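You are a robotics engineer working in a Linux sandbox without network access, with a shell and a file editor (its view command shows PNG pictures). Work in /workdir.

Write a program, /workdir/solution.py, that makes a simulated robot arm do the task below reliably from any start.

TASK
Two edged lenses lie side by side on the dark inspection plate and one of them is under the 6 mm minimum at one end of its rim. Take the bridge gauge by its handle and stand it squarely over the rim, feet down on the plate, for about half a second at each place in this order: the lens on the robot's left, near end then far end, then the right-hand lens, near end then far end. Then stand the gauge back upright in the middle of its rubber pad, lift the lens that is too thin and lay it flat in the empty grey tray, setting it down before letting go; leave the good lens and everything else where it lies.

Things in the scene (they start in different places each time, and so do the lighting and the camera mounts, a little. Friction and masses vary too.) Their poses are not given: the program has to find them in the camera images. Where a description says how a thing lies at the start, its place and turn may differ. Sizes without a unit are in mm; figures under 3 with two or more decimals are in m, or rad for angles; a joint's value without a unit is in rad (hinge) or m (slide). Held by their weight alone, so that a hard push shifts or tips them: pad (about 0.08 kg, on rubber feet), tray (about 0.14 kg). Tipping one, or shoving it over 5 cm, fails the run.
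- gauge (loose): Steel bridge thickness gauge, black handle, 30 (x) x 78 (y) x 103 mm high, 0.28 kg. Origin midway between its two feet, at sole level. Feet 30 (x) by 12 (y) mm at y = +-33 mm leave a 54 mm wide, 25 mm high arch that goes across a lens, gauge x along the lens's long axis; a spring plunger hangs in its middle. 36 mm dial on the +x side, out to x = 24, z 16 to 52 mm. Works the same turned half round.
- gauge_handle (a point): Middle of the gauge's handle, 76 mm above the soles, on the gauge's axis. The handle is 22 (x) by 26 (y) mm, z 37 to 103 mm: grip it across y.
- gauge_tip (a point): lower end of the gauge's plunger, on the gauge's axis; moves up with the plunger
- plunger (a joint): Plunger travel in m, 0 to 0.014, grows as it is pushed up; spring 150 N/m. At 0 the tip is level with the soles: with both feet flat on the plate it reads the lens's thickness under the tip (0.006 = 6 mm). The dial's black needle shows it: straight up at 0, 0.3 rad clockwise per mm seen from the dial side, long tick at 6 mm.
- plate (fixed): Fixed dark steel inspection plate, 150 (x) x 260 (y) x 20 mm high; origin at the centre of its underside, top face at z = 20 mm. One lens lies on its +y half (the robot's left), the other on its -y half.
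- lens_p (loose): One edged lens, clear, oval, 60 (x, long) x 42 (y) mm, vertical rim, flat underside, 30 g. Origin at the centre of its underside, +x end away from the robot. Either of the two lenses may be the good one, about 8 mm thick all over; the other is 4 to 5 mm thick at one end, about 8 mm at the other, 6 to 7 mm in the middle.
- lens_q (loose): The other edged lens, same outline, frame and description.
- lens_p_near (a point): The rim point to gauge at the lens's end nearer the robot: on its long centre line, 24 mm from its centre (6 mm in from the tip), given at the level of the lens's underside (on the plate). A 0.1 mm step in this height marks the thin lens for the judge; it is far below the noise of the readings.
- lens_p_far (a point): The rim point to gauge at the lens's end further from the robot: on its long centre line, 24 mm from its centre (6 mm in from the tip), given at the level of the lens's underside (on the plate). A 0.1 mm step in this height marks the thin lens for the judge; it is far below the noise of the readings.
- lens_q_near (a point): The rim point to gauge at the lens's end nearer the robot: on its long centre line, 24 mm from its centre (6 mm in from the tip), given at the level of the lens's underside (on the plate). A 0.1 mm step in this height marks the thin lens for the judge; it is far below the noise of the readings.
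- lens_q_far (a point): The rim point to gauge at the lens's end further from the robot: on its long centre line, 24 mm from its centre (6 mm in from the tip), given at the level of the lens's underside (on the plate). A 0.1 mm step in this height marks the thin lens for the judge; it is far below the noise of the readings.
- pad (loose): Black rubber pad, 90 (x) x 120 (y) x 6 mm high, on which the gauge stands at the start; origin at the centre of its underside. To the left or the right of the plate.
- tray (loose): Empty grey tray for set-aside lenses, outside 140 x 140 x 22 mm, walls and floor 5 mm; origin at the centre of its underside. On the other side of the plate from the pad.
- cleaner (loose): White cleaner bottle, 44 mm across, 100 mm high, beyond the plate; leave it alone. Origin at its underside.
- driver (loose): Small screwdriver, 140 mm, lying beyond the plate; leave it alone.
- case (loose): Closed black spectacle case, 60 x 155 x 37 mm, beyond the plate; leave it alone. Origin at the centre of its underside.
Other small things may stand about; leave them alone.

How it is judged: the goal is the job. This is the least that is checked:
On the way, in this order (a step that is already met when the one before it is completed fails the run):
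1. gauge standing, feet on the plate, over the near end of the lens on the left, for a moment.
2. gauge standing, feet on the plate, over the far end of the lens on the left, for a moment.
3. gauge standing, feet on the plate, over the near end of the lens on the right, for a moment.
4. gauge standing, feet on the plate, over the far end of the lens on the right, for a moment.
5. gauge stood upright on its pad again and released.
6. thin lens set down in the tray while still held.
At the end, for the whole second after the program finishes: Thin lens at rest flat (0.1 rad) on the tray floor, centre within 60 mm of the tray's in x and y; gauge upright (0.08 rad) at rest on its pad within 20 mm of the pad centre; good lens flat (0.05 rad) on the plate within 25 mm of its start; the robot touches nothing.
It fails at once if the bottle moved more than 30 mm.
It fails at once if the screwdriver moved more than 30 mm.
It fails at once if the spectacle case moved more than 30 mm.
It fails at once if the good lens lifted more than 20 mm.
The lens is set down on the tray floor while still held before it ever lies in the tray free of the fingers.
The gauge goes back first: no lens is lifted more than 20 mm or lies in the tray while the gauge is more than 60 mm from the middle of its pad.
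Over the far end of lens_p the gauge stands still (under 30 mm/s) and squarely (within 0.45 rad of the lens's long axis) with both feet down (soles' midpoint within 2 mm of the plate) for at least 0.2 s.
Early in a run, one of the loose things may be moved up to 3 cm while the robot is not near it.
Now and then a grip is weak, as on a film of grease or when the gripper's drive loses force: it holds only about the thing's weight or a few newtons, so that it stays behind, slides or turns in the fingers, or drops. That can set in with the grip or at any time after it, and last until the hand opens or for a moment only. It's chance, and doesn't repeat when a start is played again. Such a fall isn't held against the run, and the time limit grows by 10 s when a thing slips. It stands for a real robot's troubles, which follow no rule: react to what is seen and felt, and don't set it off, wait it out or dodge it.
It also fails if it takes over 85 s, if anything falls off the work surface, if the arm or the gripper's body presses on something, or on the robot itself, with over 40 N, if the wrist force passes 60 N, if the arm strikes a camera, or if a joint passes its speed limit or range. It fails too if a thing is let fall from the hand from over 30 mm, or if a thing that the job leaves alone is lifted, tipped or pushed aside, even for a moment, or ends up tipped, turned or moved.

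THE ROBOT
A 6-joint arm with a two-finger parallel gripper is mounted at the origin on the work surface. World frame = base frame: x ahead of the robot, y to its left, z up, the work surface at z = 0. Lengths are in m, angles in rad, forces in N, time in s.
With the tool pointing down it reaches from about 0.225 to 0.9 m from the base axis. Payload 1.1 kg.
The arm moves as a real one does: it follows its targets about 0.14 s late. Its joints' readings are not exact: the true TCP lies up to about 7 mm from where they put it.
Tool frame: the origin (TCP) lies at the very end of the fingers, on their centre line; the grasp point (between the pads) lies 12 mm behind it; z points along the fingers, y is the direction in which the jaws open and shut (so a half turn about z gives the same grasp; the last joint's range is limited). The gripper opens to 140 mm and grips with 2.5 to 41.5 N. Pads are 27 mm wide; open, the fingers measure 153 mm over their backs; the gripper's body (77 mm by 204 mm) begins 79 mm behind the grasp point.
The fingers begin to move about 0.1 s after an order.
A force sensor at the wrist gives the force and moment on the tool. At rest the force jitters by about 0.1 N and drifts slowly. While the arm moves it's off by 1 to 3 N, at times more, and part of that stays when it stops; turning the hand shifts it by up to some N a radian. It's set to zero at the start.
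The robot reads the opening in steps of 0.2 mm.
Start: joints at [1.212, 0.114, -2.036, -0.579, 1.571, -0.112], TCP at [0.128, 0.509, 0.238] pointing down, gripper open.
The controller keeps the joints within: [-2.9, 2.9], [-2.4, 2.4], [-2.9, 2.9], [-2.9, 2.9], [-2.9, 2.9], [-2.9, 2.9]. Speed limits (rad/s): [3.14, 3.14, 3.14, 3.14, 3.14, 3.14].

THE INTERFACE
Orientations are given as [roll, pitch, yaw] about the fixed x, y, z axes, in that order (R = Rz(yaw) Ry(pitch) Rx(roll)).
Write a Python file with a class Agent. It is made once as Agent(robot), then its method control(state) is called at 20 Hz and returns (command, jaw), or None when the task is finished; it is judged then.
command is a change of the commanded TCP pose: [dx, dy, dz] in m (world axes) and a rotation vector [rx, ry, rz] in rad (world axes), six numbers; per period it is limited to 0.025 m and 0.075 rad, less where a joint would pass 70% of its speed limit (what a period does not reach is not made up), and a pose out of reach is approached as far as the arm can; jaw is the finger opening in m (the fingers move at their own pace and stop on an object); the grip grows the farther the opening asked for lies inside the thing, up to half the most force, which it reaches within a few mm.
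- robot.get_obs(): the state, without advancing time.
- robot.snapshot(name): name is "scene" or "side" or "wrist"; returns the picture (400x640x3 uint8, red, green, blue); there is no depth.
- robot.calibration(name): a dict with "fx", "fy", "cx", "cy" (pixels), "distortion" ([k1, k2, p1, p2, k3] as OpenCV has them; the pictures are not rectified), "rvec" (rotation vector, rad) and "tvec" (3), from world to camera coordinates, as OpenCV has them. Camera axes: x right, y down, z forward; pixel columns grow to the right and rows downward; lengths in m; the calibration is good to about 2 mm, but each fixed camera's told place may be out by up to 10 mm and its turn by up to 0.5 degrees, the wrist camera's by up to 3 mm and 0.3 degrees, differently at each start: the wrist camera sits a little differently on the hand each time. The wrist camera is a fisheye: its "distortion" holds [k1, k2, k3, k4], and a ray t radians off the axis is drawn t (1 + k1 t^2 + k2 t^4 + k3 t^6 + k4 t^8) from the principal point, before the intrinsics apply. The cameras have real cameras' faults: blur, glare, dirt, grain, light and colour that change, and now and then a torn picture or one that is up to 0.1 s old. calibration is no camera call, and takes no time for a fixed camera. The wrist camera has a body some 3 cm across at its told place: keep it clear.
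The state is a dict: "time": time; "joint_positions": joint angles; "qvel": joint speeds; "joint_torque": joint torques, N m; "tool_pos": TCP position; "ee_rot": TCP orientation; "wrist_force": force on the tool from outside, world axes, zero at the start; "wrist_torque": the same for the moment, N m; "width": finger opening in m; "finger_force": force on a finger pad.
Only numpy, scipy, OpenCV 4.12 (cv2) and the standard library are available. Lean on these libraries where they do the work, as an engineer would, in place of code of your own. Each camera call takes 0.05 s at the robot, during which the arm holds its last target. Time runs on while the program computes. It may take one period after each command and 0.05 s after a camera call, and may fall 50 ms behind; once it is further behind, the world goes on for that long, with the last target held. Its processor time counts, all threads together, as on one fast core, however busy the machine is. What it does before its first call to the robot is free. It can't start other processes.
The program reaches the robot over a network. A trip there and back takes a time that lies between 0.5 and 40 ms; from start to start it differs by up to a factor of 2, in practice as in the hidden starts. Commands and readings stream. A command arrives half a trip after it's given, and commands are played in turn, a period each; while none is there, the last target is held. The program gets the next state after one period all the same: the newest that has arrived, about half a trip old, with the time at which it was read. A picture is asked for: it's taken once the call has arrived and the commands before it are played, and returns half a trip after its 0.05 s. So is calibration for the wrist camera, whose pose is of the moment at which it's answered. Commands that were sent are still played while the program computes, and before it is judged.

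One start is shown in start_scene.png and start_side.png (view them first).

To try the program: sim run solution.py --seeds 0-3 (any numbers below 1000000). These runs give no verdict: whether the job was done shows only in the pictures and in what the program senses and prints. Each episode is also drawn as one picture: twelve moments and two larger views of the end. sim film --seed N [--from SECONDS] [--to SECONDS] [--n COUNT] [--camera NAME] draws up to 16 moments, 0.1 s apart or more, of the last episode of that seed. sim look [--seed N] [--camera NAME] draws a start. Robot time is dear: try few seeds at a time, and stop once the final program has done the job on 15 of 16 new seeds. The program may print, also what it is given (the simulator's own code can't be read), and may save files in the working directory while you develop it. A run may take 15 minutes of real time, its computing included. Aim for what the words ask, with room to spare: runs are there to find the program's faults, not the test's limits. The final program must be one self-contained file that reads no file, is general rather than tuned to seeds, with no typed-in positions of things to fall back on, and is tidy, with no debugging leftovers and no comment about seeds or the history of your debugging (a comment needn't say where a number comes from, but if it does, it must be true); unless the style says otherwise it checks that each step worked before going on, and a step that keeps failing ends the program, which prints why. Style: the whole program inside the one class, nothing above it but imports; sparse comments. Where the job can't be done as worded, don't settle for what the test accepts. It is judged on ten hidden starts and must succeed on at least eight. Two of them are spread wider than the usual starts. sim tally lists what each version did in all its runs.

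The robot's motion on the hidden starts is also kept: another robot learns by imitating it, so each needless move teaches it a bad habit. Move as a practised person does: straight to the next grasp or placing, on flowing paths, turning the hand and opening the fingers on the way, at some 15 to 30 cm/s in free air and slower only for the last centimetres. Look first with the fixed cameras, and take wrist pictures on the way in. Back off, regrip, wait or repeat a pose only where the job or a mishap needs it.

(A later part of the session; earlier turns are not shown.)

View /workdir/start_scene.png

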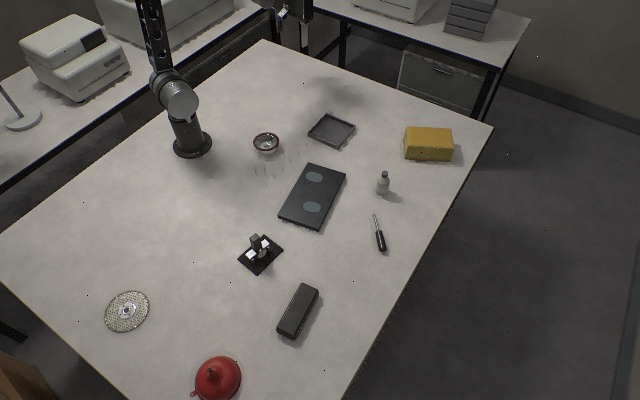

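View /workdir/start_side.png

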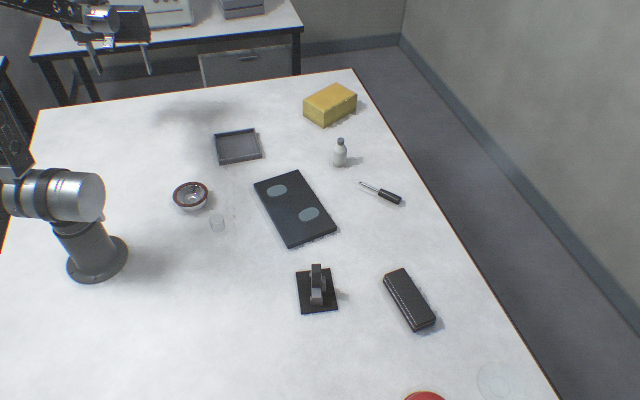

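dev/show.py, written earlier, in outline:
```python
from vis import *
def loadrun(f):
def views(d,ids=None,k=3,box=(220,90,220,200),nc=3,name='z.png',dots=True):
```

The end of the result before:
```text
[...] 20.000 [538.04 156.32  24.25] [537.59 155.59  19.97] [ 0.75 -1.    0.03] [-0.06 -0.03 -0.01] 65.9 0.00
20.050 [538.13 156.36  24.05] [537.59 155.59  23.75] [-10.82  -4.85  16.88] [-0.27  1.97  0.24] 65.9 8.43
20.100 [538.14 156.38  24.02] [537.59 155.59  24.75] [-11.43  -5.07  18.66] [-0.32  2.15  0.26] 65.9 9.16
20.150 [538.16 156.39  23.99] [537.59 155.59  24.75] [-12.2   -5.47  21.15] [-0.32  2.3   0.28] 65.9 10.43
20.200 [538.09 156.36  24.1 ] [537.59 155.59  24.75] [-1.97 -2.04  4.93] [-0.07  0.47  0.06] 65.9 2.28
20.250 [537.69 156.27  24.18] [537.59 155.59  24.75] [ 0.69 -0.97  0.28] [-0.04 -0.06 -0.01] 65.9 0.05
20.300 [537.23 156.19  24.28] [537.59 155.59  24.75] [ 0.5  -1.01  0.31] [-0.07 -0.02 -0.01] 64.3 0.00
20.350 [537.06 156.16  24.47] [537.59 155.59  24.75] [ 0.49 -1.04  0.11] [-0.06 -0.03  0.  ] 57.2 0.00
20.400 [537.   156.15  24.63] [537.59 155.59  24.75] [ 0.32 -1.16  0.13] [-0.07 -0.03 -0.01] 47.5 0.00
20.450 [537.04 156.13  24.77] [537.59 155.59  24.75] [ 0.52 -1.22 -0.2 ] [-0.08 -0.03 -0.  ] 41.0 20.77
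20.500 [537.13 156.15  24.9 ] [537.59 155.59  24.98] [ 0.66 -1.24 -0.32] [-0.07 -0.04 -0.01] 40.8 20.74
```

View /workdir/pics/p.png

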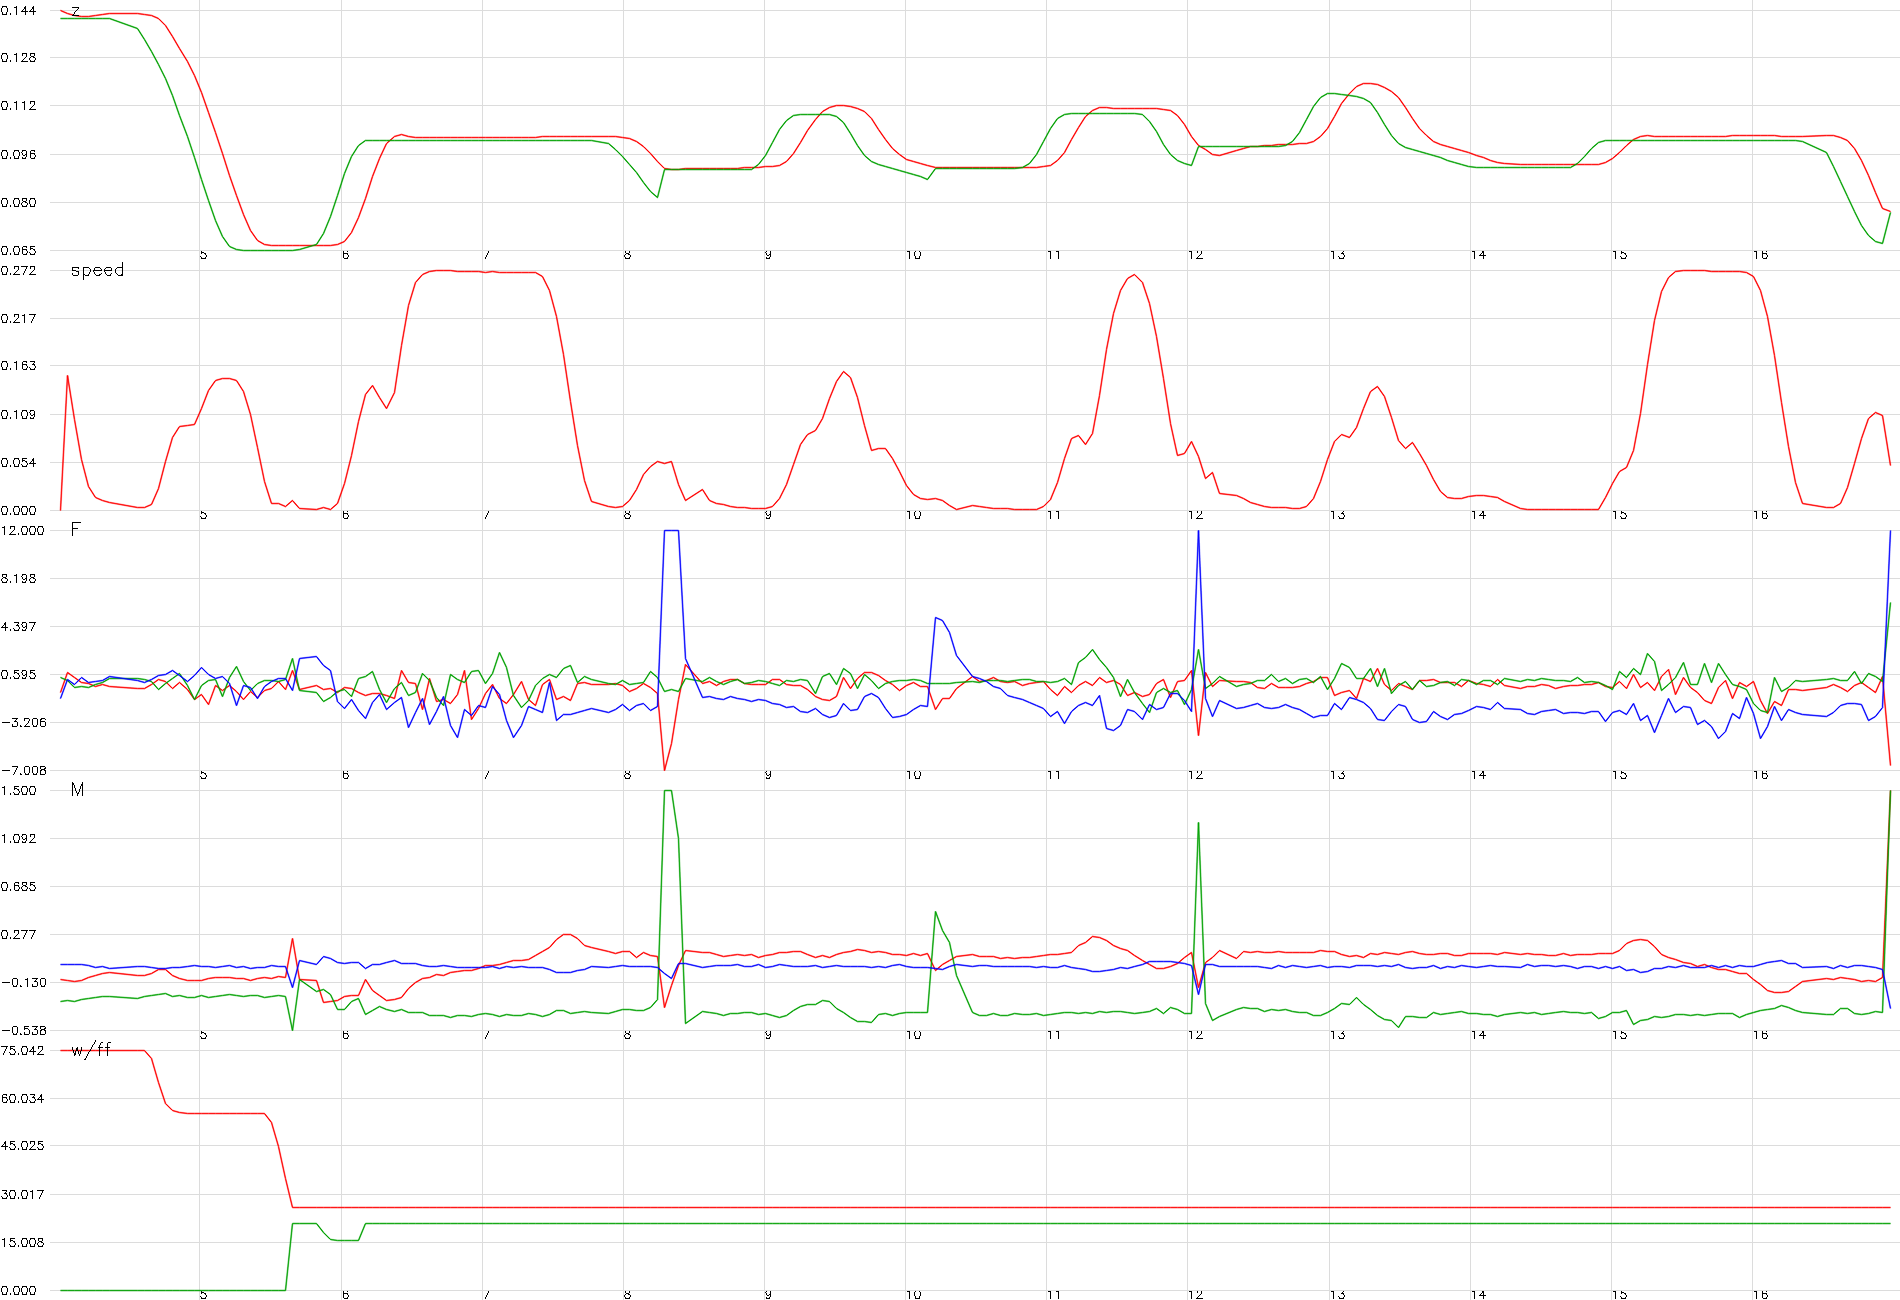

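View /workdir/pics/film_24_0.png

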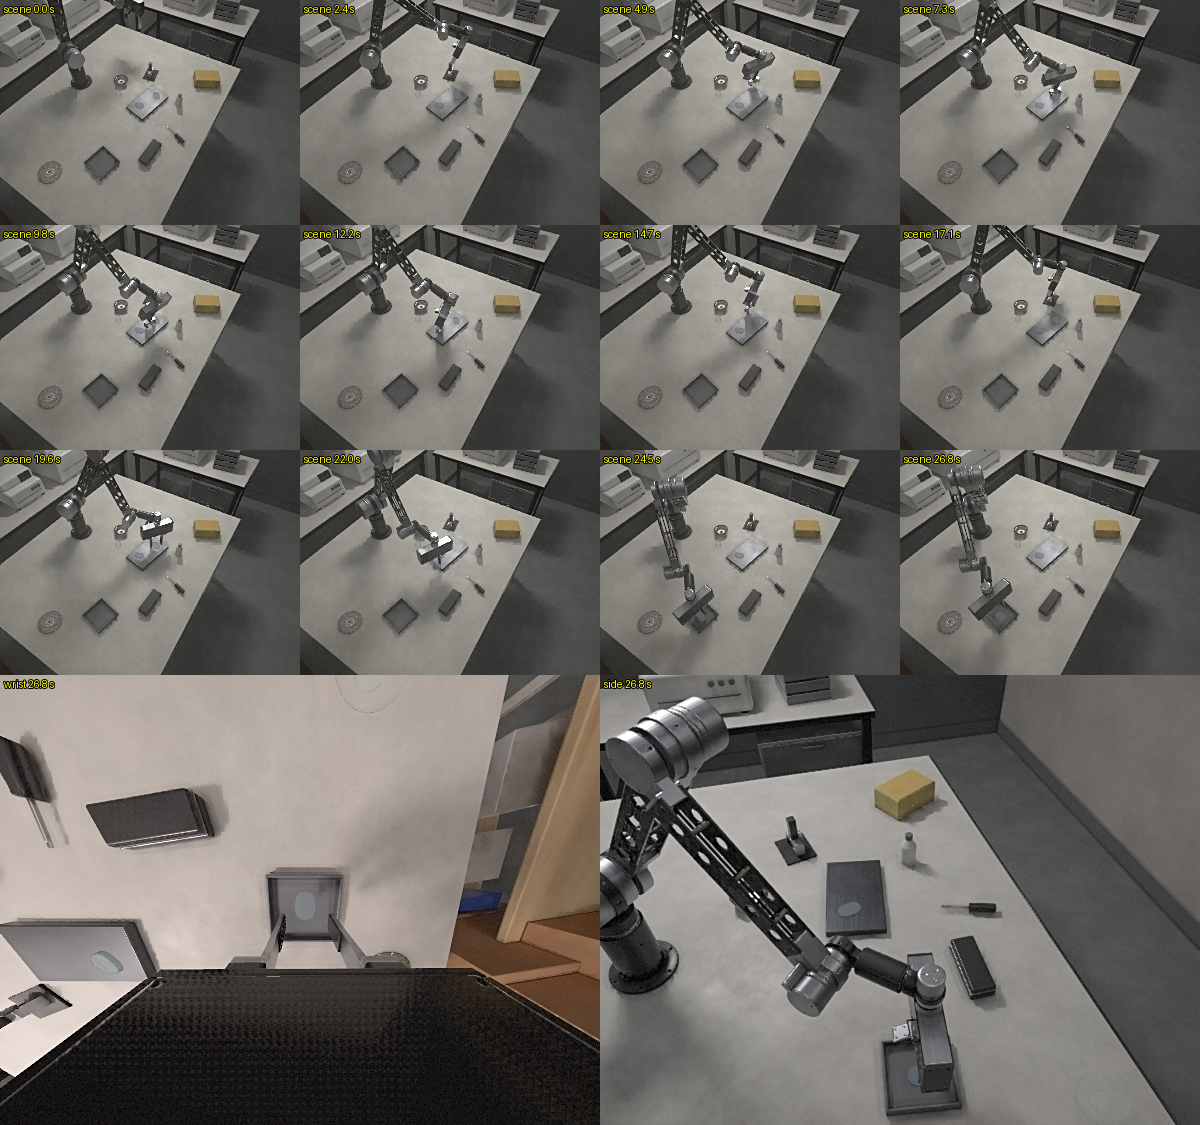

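```bash
cd /workdir/dev; cat > kin.py <<'E'
from show import *
from scipy.optimize import least_squares
np.set_printoptions(suppress=True,precision=4,linewidth=200)
L=loadrun('9408')['log']+loadrun('9407')['log']
q=np.array([l[0]['joint_positions'] for l in L]);P=np.array([l[0]['tool_pos'] for l in L]);R=Ro.from_euler('xyz',[l[0]['ee_rot'] for l in L]).as_matrix()
n=np.c_[-np.sin(q[:,0]),np.cos(q[:,0]),0*q[:,0]];r=np.c_[np.cos(q[:,0]),np.sin(q[:,0]),0*q[:,0]]
x,res,*_=np.linalg.lstsq(np.c_[np.ones(len(q)),(R[:,:,2]*n).sum(1)],(P*n).sum(1),rcond=None);print('offset,d6',x,res)
nl=np.einsum('nij,ni->nj',R,n);print(np.abs(np.arctan2(-nl[:,0],-nl[:,1])-q[:,5]).max(),np.abs(np.arctan2(nl[:,0],-nl[:,1])-q[:,5]).max())
W=P-x[1]*R[:,:,2];a=q[:,1];b=q[:,1]-q[:,2];c=b+q[:,3]
B=np.c_[np.ones(len(q)),np.sin(a),np.cos(a),np.sin(b),np.cos(b),np.sin(c),np.cos(c)]
for y in ((W*r).sum(1),W[:,2]): print(np.linalg.lstsq(B,y,rcond=None)[:2])
print(q.min(0),q.max(0))
d=loadrun('9408');v=d['views'][3];H=v['hand']
for xx in (.04,.035,.03,.025): print(xx,A.project(v,A.apply(H,[[xx,0,-.089],[xx,.1,-.089]])))
im=np.mean([d['views'][i]['img'] for i in (1,2,3,4,5,6,7)],0).astype(np.uint8)
v=dict(d['views'][1]);v['img']=im;v['screens']=[];G=[f[3] for f in d['fits'] if f[0]==1][0]
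d2=loadrun('9407');v2=dict(d2['views'][1]);v2['screens']=[];G2=[f[3] for f in d2['fits'] if f[0]==1][0]
save('z.png',np.hstack([draw(v,[('gauge',G)],(282,175,100,115),9),draw(v2,[('gauge',G2)],(282,175,100,115),9)]))
E
python3 kin.py
```

View /workdir/pics/z.png

```text
offset,d6 [0.0587 0.233 ] [0.]
5.551115123125783e-16 1.7759450414031823
(array([-0.    ,  0.4367, -0.    ,  0.3802, -0.    ,  0.1538, -0.    ]), array([0.]))
(array([ 0.2455, -0.    ,  0.4367,  0.    ,  0.3802, -0.    ,  0.1538]), array([0.]))
[-0.7696 -0.1565 -2.3503 -1.1617  1.4123 -0.573 ] [ 1.212   0.7905 -1.4505 -0.1847  1.841   0.888 ]
0.04 [[341.934  240.5087]
 [500.9776 229.4697]]
0.035 [[341.4478 250.151 ]
 [498.8223 236.923 ]]
0.03 [[340.9538 259.3   ]
 [496.5786 244.166 ]]
0.025 [[340.4567 267.9596]
 [494.2596 251.1909]]
```

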